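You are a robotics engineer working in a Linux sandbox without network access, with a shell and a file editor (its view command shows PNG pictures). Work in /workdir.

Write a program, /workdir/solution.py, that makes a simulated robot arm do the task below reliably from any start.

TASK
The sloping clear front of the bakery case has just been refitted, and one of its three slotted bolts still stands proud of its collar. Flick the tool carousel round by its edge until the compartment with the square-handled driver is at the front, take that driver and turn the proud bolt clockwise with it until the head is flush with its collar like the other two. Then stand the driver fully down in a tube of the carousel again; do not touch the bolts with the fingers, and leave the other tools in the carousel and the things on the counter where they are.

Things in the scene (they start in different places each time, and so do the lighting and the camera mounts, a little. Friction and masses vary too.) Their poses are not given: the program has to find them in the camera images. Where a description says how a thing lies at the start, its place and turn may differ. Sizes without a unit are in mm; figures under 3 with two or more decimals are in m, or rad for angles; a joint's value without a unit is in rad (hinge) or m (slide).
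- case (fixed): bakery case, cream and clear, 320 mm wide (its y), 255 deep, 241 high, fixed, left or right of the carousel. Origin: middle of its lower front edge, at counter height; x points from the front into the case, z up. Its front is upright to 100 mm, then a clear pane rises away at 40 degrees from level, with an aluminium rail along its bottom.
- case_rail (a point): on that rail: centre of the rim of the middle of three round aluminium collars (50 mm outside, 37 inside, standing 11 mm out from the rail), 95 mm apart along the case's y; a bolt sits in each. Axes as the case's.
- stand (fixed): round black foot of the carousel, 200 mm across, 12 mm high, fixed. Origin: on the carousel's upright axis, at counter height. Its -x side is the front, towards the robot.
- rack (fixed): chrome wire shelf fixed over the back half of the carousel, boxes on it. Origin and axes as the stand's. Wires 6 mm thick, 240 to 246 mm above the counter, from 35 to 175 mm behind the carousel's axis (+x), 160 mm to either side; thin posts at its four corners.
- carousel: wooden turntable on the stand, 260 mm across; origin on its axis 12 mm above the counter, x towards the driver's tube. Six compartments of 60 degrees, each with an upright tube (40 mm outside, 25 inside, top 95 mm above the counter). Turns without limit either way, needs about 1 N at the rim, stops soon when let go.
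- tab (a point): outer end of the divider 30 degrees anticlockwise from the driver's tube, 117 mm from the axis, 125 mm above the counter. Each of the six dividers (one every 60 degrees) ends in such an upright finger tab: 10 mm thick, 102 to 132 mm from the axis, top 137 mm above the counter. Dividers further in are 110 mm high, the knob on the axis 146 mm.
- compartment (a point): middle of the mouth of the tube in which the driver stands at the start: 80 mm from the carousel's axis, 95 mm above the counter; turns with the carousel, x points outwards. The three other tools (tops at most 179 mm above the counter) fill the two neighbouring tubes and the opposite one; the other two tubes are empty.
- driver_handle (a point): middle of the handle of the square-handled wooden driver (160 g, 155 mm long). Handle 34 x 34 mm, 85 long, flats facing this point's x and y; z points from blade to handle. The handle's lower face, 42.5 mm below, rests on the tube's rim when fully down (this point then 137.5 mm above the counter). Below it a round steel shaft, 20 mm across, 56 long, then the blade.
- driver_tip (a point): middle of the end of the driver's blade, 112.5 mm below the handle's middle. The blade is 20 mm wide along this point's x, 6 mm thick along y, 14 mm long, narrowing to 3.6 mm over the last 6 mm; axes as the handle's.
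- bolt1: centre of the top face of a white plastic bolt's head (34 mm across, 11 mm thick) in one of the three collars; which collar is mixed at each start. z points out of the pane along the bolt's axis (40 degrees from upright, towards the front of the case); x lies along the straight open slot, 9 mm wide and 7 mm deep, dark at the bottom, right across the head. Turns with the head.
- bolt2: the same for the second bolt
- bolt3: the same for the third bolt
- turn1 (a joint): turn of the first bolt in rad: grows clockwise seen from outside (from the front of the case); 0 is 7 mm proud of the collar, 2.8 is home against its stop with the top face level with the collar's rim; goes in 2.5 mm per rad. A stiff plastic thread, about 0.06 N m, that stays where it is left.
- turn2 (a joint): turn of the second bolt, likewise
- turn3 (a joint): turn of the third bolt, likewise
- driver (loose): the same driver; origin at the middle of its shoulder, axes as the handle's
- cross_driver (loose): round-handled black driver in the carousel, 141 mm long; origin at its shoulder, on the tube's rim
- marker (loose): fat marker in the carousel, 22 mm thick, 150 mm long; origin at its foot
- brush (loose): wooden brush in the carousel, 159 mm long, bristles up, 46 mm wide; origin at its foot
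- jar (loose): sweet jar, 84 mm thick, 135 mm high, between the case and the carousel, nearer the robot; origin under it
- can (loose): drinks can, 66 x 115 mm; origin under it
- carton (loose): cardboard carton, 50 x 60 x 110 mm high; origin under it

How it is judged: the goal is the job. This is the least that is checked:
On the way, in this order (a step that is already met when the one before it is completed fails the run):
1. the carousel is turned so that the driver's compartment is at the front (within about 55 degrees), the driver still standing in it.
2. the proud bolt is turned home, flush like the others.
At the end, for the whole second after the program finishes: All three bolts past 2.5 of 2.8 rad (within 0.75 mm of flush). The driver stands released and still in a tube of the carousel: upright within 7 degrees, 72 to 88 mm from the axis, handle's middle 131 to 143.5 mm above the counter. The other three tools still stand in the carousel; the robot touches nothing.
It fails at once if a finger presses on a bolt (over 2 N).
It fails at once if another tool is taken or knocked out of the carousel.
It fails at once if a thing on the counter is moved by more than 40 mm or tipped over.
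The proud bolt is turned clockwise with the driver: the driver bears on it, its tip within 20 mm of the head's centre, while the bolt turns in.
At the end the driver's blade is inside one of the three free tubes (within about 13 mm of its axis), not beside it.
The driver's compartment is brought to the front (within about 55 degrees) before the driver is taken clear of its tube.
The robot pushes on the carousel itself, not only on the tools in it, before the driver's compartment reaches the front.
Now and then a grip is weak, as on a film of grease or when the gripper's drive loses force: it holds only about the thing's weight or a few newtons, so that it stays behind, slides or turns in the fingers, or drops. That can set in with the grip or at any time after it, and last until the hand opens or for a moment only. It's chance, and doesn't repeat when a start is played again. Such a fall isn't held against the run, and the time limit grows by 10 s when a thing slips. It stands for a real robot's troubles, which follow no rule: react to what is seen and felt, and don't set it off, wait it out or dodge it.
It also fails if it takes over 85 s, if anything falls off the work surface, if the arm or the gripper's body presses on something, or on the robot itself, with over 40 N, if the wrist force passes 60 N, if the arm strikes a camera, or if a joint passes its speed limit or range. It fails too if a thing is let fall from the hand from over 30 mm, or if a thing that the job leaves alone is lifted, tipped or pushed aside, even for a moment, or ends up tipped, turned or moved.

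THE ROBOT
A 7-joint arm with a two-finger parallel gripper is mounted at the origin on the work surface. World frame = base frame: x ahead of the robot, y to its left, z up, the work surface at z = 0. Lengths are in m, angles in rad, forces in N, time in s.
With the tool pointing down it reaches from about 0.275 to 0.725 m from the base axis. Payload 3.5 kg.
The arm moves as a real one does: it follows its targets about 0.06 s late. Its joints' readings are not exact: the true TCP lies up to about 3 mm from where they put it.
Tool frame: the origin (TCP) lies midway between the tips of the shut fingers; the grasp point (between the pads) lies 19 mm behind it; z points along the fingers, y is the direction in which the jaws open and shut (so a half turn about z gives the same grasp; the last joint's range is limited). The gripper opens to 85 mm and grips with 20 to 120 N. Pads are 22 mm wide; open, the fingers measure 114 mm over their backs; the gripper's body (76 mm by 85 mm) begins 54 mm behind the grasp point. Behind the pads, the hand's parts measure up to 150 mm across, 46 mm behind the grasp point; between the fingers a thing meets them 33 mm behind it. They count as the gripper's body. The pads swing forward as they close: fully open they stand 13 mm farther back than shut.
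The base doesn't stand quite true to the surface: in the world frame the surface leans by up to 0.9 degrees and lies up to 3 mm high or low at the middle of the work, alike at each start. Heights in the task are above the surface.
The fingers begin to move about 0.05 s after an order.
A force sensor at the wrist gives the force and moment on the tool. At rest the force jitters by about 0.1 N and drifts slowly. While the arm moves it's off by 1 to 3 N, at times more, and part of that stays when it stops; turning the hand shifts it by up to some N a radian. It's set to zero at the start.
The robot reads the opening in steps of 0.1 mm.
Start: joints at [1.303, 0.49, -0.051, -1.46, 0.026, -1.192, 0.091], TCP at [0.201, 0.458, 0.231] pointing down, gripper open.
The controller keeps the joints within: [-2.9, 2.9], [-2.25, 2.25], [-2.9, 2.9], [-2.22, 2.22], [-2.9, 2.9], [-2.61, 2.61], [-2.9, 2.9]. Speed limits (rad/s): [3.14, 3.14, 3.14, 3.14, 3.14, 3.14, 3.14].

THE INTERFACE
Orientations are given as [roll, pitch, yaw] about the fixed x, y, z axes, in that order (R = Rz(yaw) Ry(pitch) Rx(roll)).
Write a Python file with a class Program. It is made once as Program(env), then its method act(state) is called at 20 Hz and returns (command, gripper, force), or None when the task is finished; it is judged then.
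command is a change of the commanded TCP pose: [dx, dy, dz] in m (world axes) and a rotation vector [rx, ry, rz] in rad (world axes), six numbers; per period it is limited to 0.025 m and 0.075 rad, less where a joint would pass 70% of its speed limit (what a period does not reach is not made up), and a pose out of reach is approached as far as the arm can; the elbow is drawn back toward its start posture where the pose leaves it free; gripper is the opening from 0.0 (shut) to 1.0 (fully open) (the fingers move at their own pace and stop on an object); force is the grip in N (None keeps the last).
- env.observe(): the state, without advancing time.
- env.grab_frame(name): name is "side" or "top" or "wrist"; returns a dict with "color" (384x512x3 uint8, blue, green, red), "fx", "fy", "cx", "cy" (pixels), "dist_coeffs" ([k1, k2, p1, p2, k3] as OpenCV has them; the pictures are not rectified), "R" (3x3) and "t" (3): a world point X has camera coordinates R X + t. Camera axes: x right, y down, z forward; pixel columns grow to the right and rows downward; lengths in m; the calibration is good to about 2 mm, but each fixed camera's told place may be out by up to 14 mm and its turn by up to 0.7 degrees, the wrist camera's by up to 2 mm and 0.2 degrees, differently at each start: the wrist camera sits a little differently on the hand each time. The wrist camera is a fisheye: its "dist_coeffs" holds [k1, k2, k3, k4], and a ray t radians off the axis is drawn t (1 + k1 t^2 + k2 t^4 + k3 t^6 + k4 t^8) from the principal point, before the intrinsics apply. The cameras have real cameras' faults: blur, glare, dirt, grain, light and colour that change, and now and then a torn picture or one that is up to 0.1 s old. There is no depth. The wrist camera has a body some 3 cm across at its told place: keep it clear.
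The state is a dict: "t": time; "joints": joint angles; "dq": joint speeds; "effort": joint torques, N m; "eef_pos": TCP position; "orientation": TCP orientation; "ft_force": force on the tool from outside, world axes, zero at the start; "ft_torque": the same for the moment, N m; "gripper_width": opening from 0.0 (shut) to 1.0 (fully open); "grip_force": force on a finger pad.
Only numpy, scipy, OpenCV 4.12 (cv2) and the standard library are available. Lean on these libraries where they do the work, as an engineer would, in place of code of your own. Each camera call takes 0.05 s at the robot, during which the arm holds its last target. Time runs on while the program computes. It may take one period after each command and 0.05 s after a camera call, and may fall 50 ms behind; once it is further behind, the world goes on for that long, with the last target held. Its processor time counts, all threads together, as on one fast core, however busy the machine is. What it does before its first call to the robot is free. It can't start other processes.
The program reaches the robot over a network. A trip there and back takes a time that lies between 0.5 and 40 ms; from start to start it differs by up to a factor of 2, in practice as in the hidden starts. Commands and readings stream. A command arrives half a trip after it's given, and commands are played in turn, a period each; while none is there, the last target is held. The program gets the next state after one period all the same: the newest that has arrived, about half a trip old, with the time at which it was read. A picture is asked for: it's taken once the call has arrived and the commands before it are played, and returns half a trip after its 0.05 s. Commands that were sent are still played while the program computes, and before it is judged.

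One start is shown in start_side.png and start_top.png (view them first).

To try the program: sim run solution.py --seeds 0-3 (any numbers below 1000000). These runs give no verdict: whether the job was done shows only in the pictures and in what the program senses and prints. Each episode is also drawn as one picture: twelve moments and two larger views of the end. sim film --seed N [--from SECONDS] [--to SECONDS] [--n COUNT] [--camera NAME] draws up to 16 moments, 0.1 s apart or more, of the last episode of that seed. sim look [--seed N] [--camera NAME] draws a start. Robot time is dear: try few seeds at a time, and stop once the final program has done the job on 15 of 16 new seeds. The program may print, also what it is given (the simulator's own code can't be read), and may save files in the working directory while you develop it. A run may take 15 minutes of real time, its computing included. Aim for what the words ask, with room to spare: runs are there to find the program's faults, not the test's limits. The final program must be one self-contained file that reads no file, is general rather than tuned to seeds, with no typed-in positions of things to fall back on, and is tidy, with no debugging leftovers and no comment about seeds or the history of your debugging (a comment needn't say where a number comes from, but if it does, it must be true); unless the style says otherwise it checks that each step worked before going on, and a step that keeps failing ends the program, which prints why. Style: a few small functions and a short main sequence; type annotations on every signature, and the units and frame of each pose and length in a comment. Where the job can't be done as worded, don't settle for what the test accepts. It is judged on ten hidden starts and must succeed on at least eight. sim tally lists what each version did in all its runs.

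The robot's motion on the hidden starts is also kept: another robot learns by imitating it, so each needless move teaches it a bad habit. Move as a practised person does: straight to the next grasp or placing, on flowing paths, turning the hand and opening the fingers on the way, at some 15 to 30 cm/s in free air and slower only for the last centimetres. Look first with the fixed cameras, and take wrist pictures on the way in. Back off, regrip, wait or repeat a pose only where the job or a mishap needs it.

View /workdir/start_side.png

View /workdir/start_top.png

```bash
cd /workdir; ls -la; sim --help; sim run --help; sim look --help; sim film --help; nproc; python3 -c "import matplotlib; print('mpl')"; python3 --version
```

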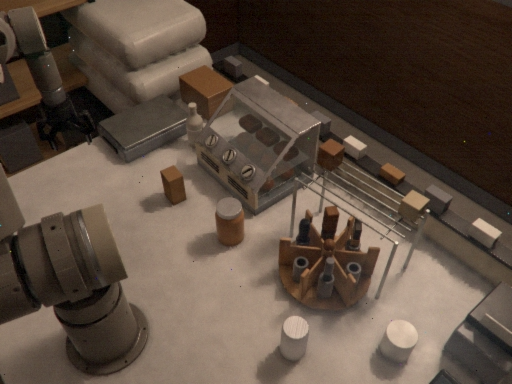

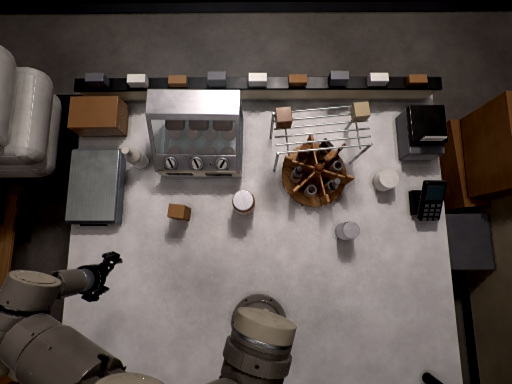

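```text
total 532
drwxr-xr-x  3 agent agent   4096 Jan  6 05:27 .
drwxr-xr-x 23 root  root    4096 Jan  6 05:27 ..
drwxr-xr-x  2 agent agent   4096 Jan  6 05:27 pics
-rw-r--r--  1 agent agent 307315 Jan  1  1970 start_side.png
-rw-r--r--  1 agent agent 218706 Jan  1  1970 start_top.png
usage: sim [-h] {run,look,film,tally} ...

positional arguments:
  {run,look,film,tally}

options:
  -h, --help            show this help message and exit
usage: sim run [-h] [--seeds SEEDS] [--film] program

positional arguments:
  program

options:
  -h, --help     show this help message and exit
  --seeds SEEDS
  --film
usage: sim look [-h] [--seed SEED] [--camera CAMERA]

options:
  -h, --help       show this help message and exit
  --seed SEED
  --camera CAMERA
usage: sim film [-h] [--seed SEED] [--from START] [--to STOP] [--n N]
                [--camera CAMERA]

options:
  -h, --help       show this help message and exit
  --seed SEED
  --from START
  --to STOP
  --n N
  --camera CAMERA
4
Python 3.13.15
Traceback (most recent call last):
  File "<string>", line 1, in <module>
    import matplotlib; print('mpl')
    ^^^^^^^^^^^^^^^^^
ModuleNotFoundError: No module named 'matplotlib'
```

```bash
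cd /workdir; mkdir -p data; cat > probe.py <<'E'
import numpy as np, cv2, pickle, time, os
class Program:
    def __init__(s, env):
        s.env=env
    def act(s, st):
        out={'st':st}
        for n in ('top','side','wrist'):
            out[n]=s.env.grab_frame(n)
            f=out[n]
        k=len([x for x in os.listdir('/workdir/data') if x.startswith('p')])
        pickle.dump(out,open(f'/workdir/data/p{k}.pkl','wb'))
        if k==0:
            print(st)
            for n in ('top','side','wrist'):
                print(n,{a:b for a,b in out[n].items() if a!='color'})
        return None
E
sim run probe.py --seeds 0-0; ls data pics; sim look --seed 1 --camera wrist; sim tally
```

```text
seed 0: ran (1.53 s)
  peaks (forces smoothed over 0.04 s; joint_speed as a share of its limit): {'wrist_N': 0.25, 'joint_speed': 0.0}
  printed:
    {'t': 0.0, 'joints': array([ 1.30348826,  0.4978333 , -0.04878727, -1.46655203,  0.02673401,
           -1.19228171,  0.09111972]), 'dq': array([-0.00113177,  0.00427137,  0.00096228, -0.00349158,  0.00172434,
            0.00231551,  0.00032412]), 'effort': array([-3.32313845e-01, -6.52222743e+01, -7.86479685e+00,  2.26136669e+01,
           -1.99540745e+00, -1.50493571e-01,  1.39244326e-02]), 'eef_pos': array([0.19819956, 0.45476324, 0.22517319]), 'orientation': array([-3.14150848,  0.01453091,  1.15927382]), 'ft_force': array([0., 0., 0.]), 'ft_torque': array([-0.00303771, -0.0019649 , -0.00456919]), 'grip_force': 0.0, 'gripper_width': 0.9997072599531617}
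    top {'fx': 312.04, 'fy': 311.72800000000007, 'cx': 257.044, 'cy': 192.276, 'dist_coeffs': array([-5.334e-02,  6.130e-02,  9.000e-05,  2.300e-04, -2.032e-02]), 'R': array([[ 0.00524346, -0.99990317, -0.01289024],
           [-0.98932747, -0.00331008, -0.14567154],
           [ 0.14561477,  0.01351649, -0.98924903]]), 't': array([0.01193807, 0.48899009, 1.19064636])}
    side {'fx': 473.4933333333333, 'fy': 473.4933333333333, 'cx': 251.12666666666664, 'cy': 210.38, 'dist_coeffs': array([0.0107, 0.    , 0.    , 0.    , 0.    ]), 'R': array([[ 0.77515316, -0.63112172, -0.02868713],
           [-0.48866811, -0.57017227, -0.66038402],
           [ 0.4004261 ,  0.52591725, -0.7503799 ]]), 't': array([-0.35278016,  0.30070239,  1.23882399])}
    wrist {'fx': 122.0, 'fy': 121.75999999999999, 'cx': 256.3, 'cy': 189.62, 'dist_coeffs': array([ 0.1013, -0.0175,  0.    ,  0.    ]), 'R': array([[ 9.16316457e-01, -4.00454862e-01, -2.34121369e-04],
           [-3.79654423e-01, -8.68906796e-01,  3.17590142e-01],
           [-1.27383946e-01, -2.90924188e-01, -9.48228056e-01]]), 't': array([-0.01282966,  0.42943809,  0.53215419])}
1 run
data:
p0.pkl

pics:
picture: /workdir/pics/look_1.png
version 1, probe.py: 1 runs, on seeds 0; peak wrist force 0 N, highest fall 0 mm, largest shift of a thing to be left alone 0 mm
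The program as it stands hasn't run.
```

```bash
cd /workdir; for s in 2 3 4 5; do sim look --seed $s; done; ls pics; python3 -c "
import cv2,pickle,numpy as np
print(cv2.imread('pics/look_1.png').shape,cv2.imread('pics/look_2.png').shape)
d=pickle.load(open('data/p0.pkl','rb'))
for n in ('top','side','wrist'):
  cv2.imwrite(f'data/{n}.png',cv2.resize(d[n]['color'],None,fx=3,fy=3,interpolation=cv2.INTER_CUBIC))
  print(-d[n]['R'].T@d[n]['t'])
"
```

View /workdir/data/top.png

View /workdir/data/side.png

View /workdir/data/wrist.png

```text
picture: /workdir/pics/look_2.png
picture: /workdir/pics/look_3.png
picture: /workdir/pics/look_4.png
picture: /workdir/pics/look_5.png
look_1.png
look_2.png
look_3.png
look_4.png
look_5.png
(384, 512, 3) (384, 512, 3)
[ 0.31033304 -0.00253784  1.24923158]
[-0.07565514 -0.70271396  1.11804743]
[0.242582   0.5228205  0.36821522]
```

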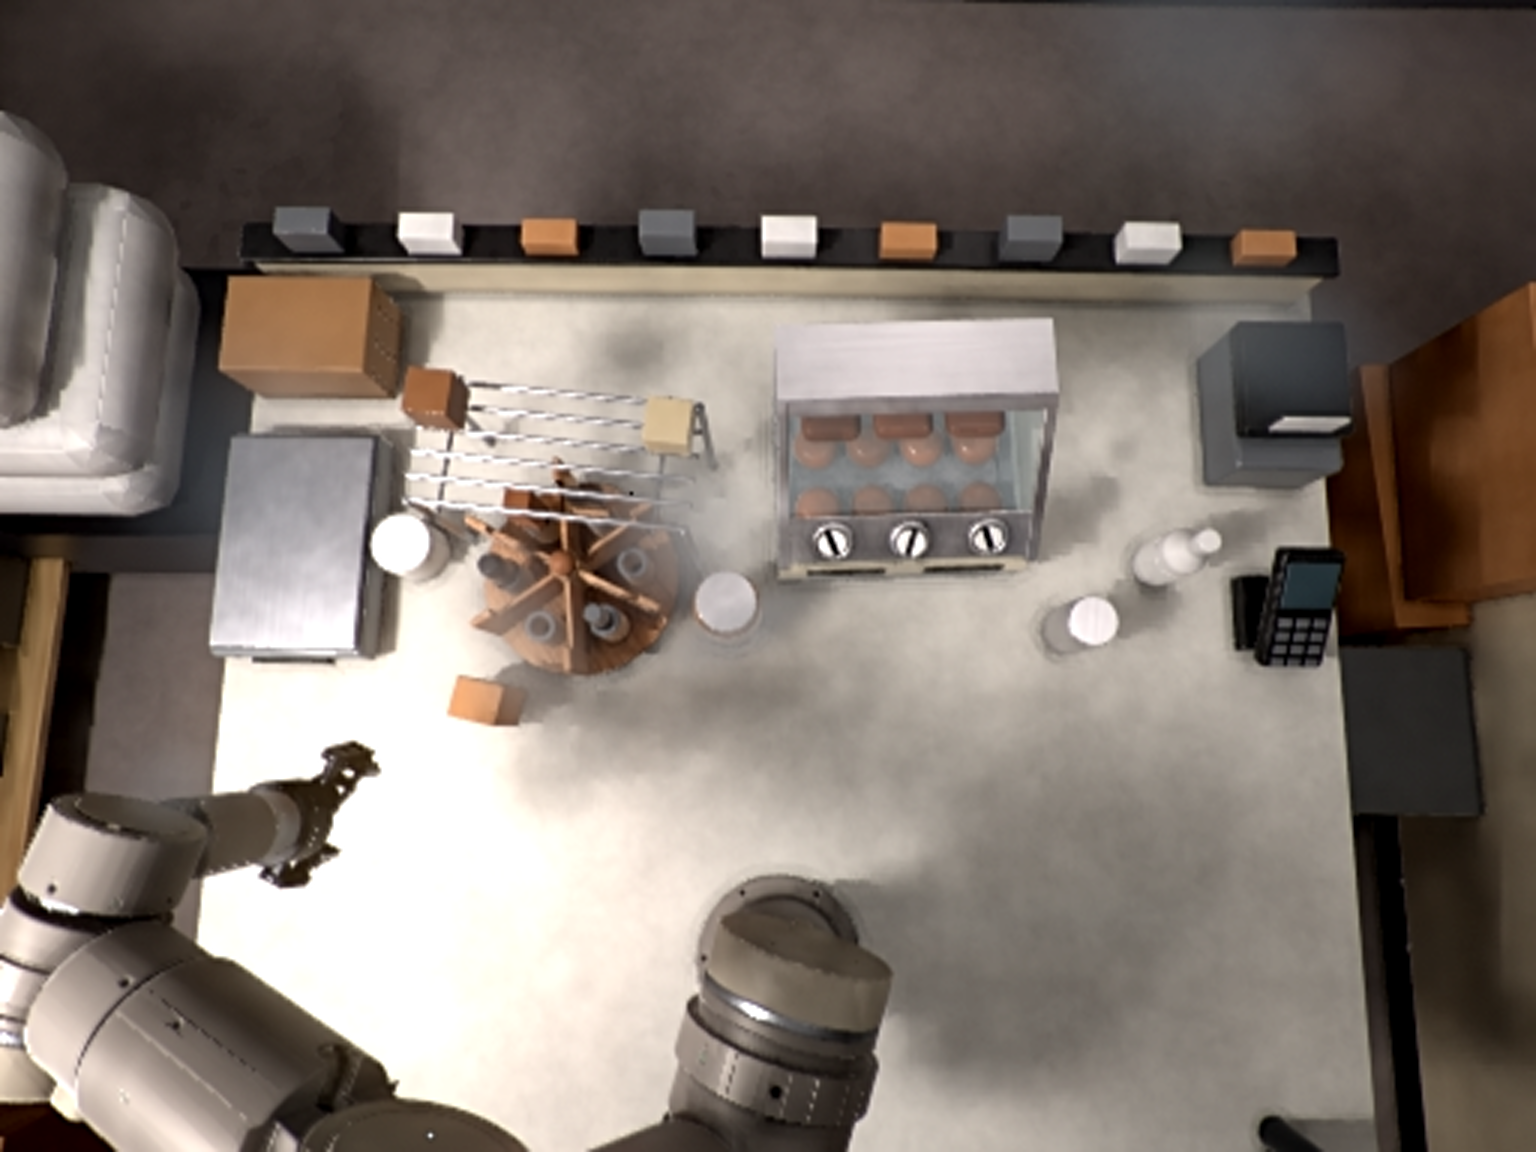

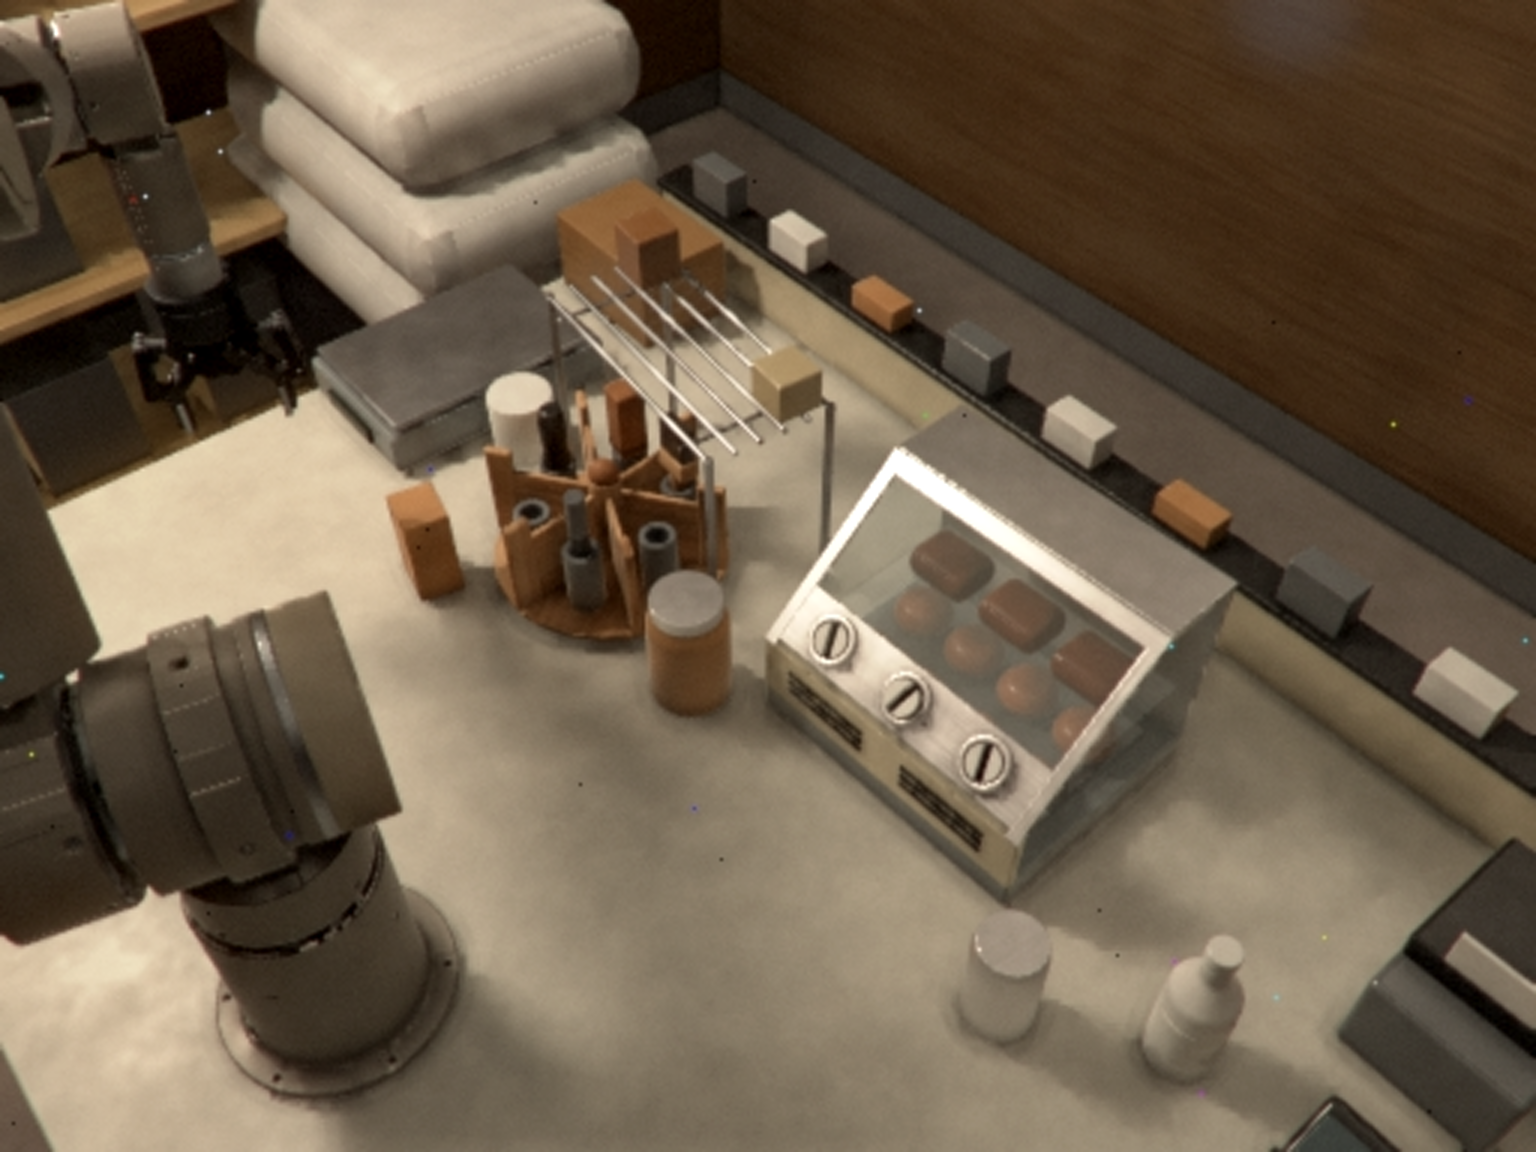

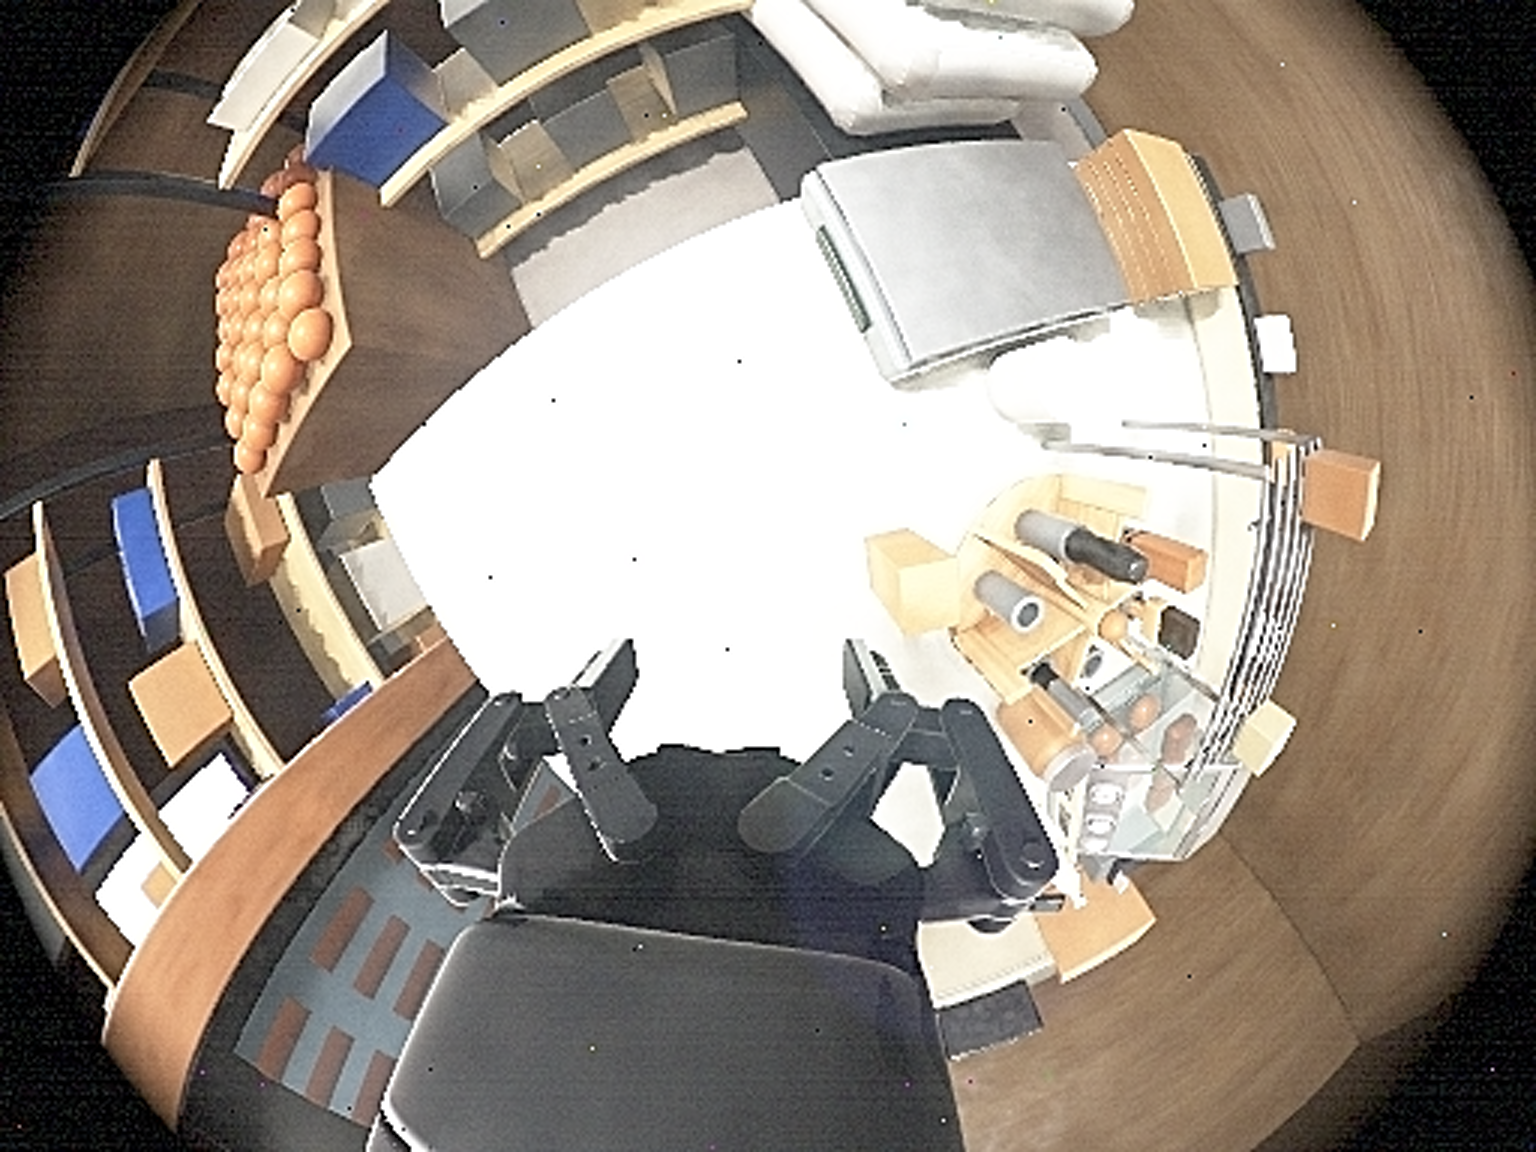

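```bash
cd /workdir; for s in 1 2 3 4 5 6 7 8 9 10 11 12; do for c in top side; do sim look --seed $s --camera $c >/dev/null; cp pics/look_$s.png data/look_${c}_$s.png; done; done; python3 -c "
import cv2,numpy as np
for c,(y0,y1,x0,x1) in (('top',(70,270,110,410)),('side',(70,340,130,460))):
  ims=[cv2.resize(cv2.imread(f'data/look_{c}_{s}.png')[y0:y1,x0:x1],None,fx=1.7,fy=1.7,interpolation=cv2.INTER_CUBIC) for s in range(1,13)]
  cv2.imwrite(f'data/m_{c}.png',np.vstack([np.hstack(ims[i:i+3]) for i in range(0,12,3)]))
"; sim tally
```

View /workdir/data/m_top.png

View /workdir/data/m_side.png

```text
version 1, probe.py: 1 runs, on seeds 0; peak wrist force 0 N, highest fall 0 mm, largest shift of a thing to be left alone 0 mm
The program as it stands hasn't run.
```

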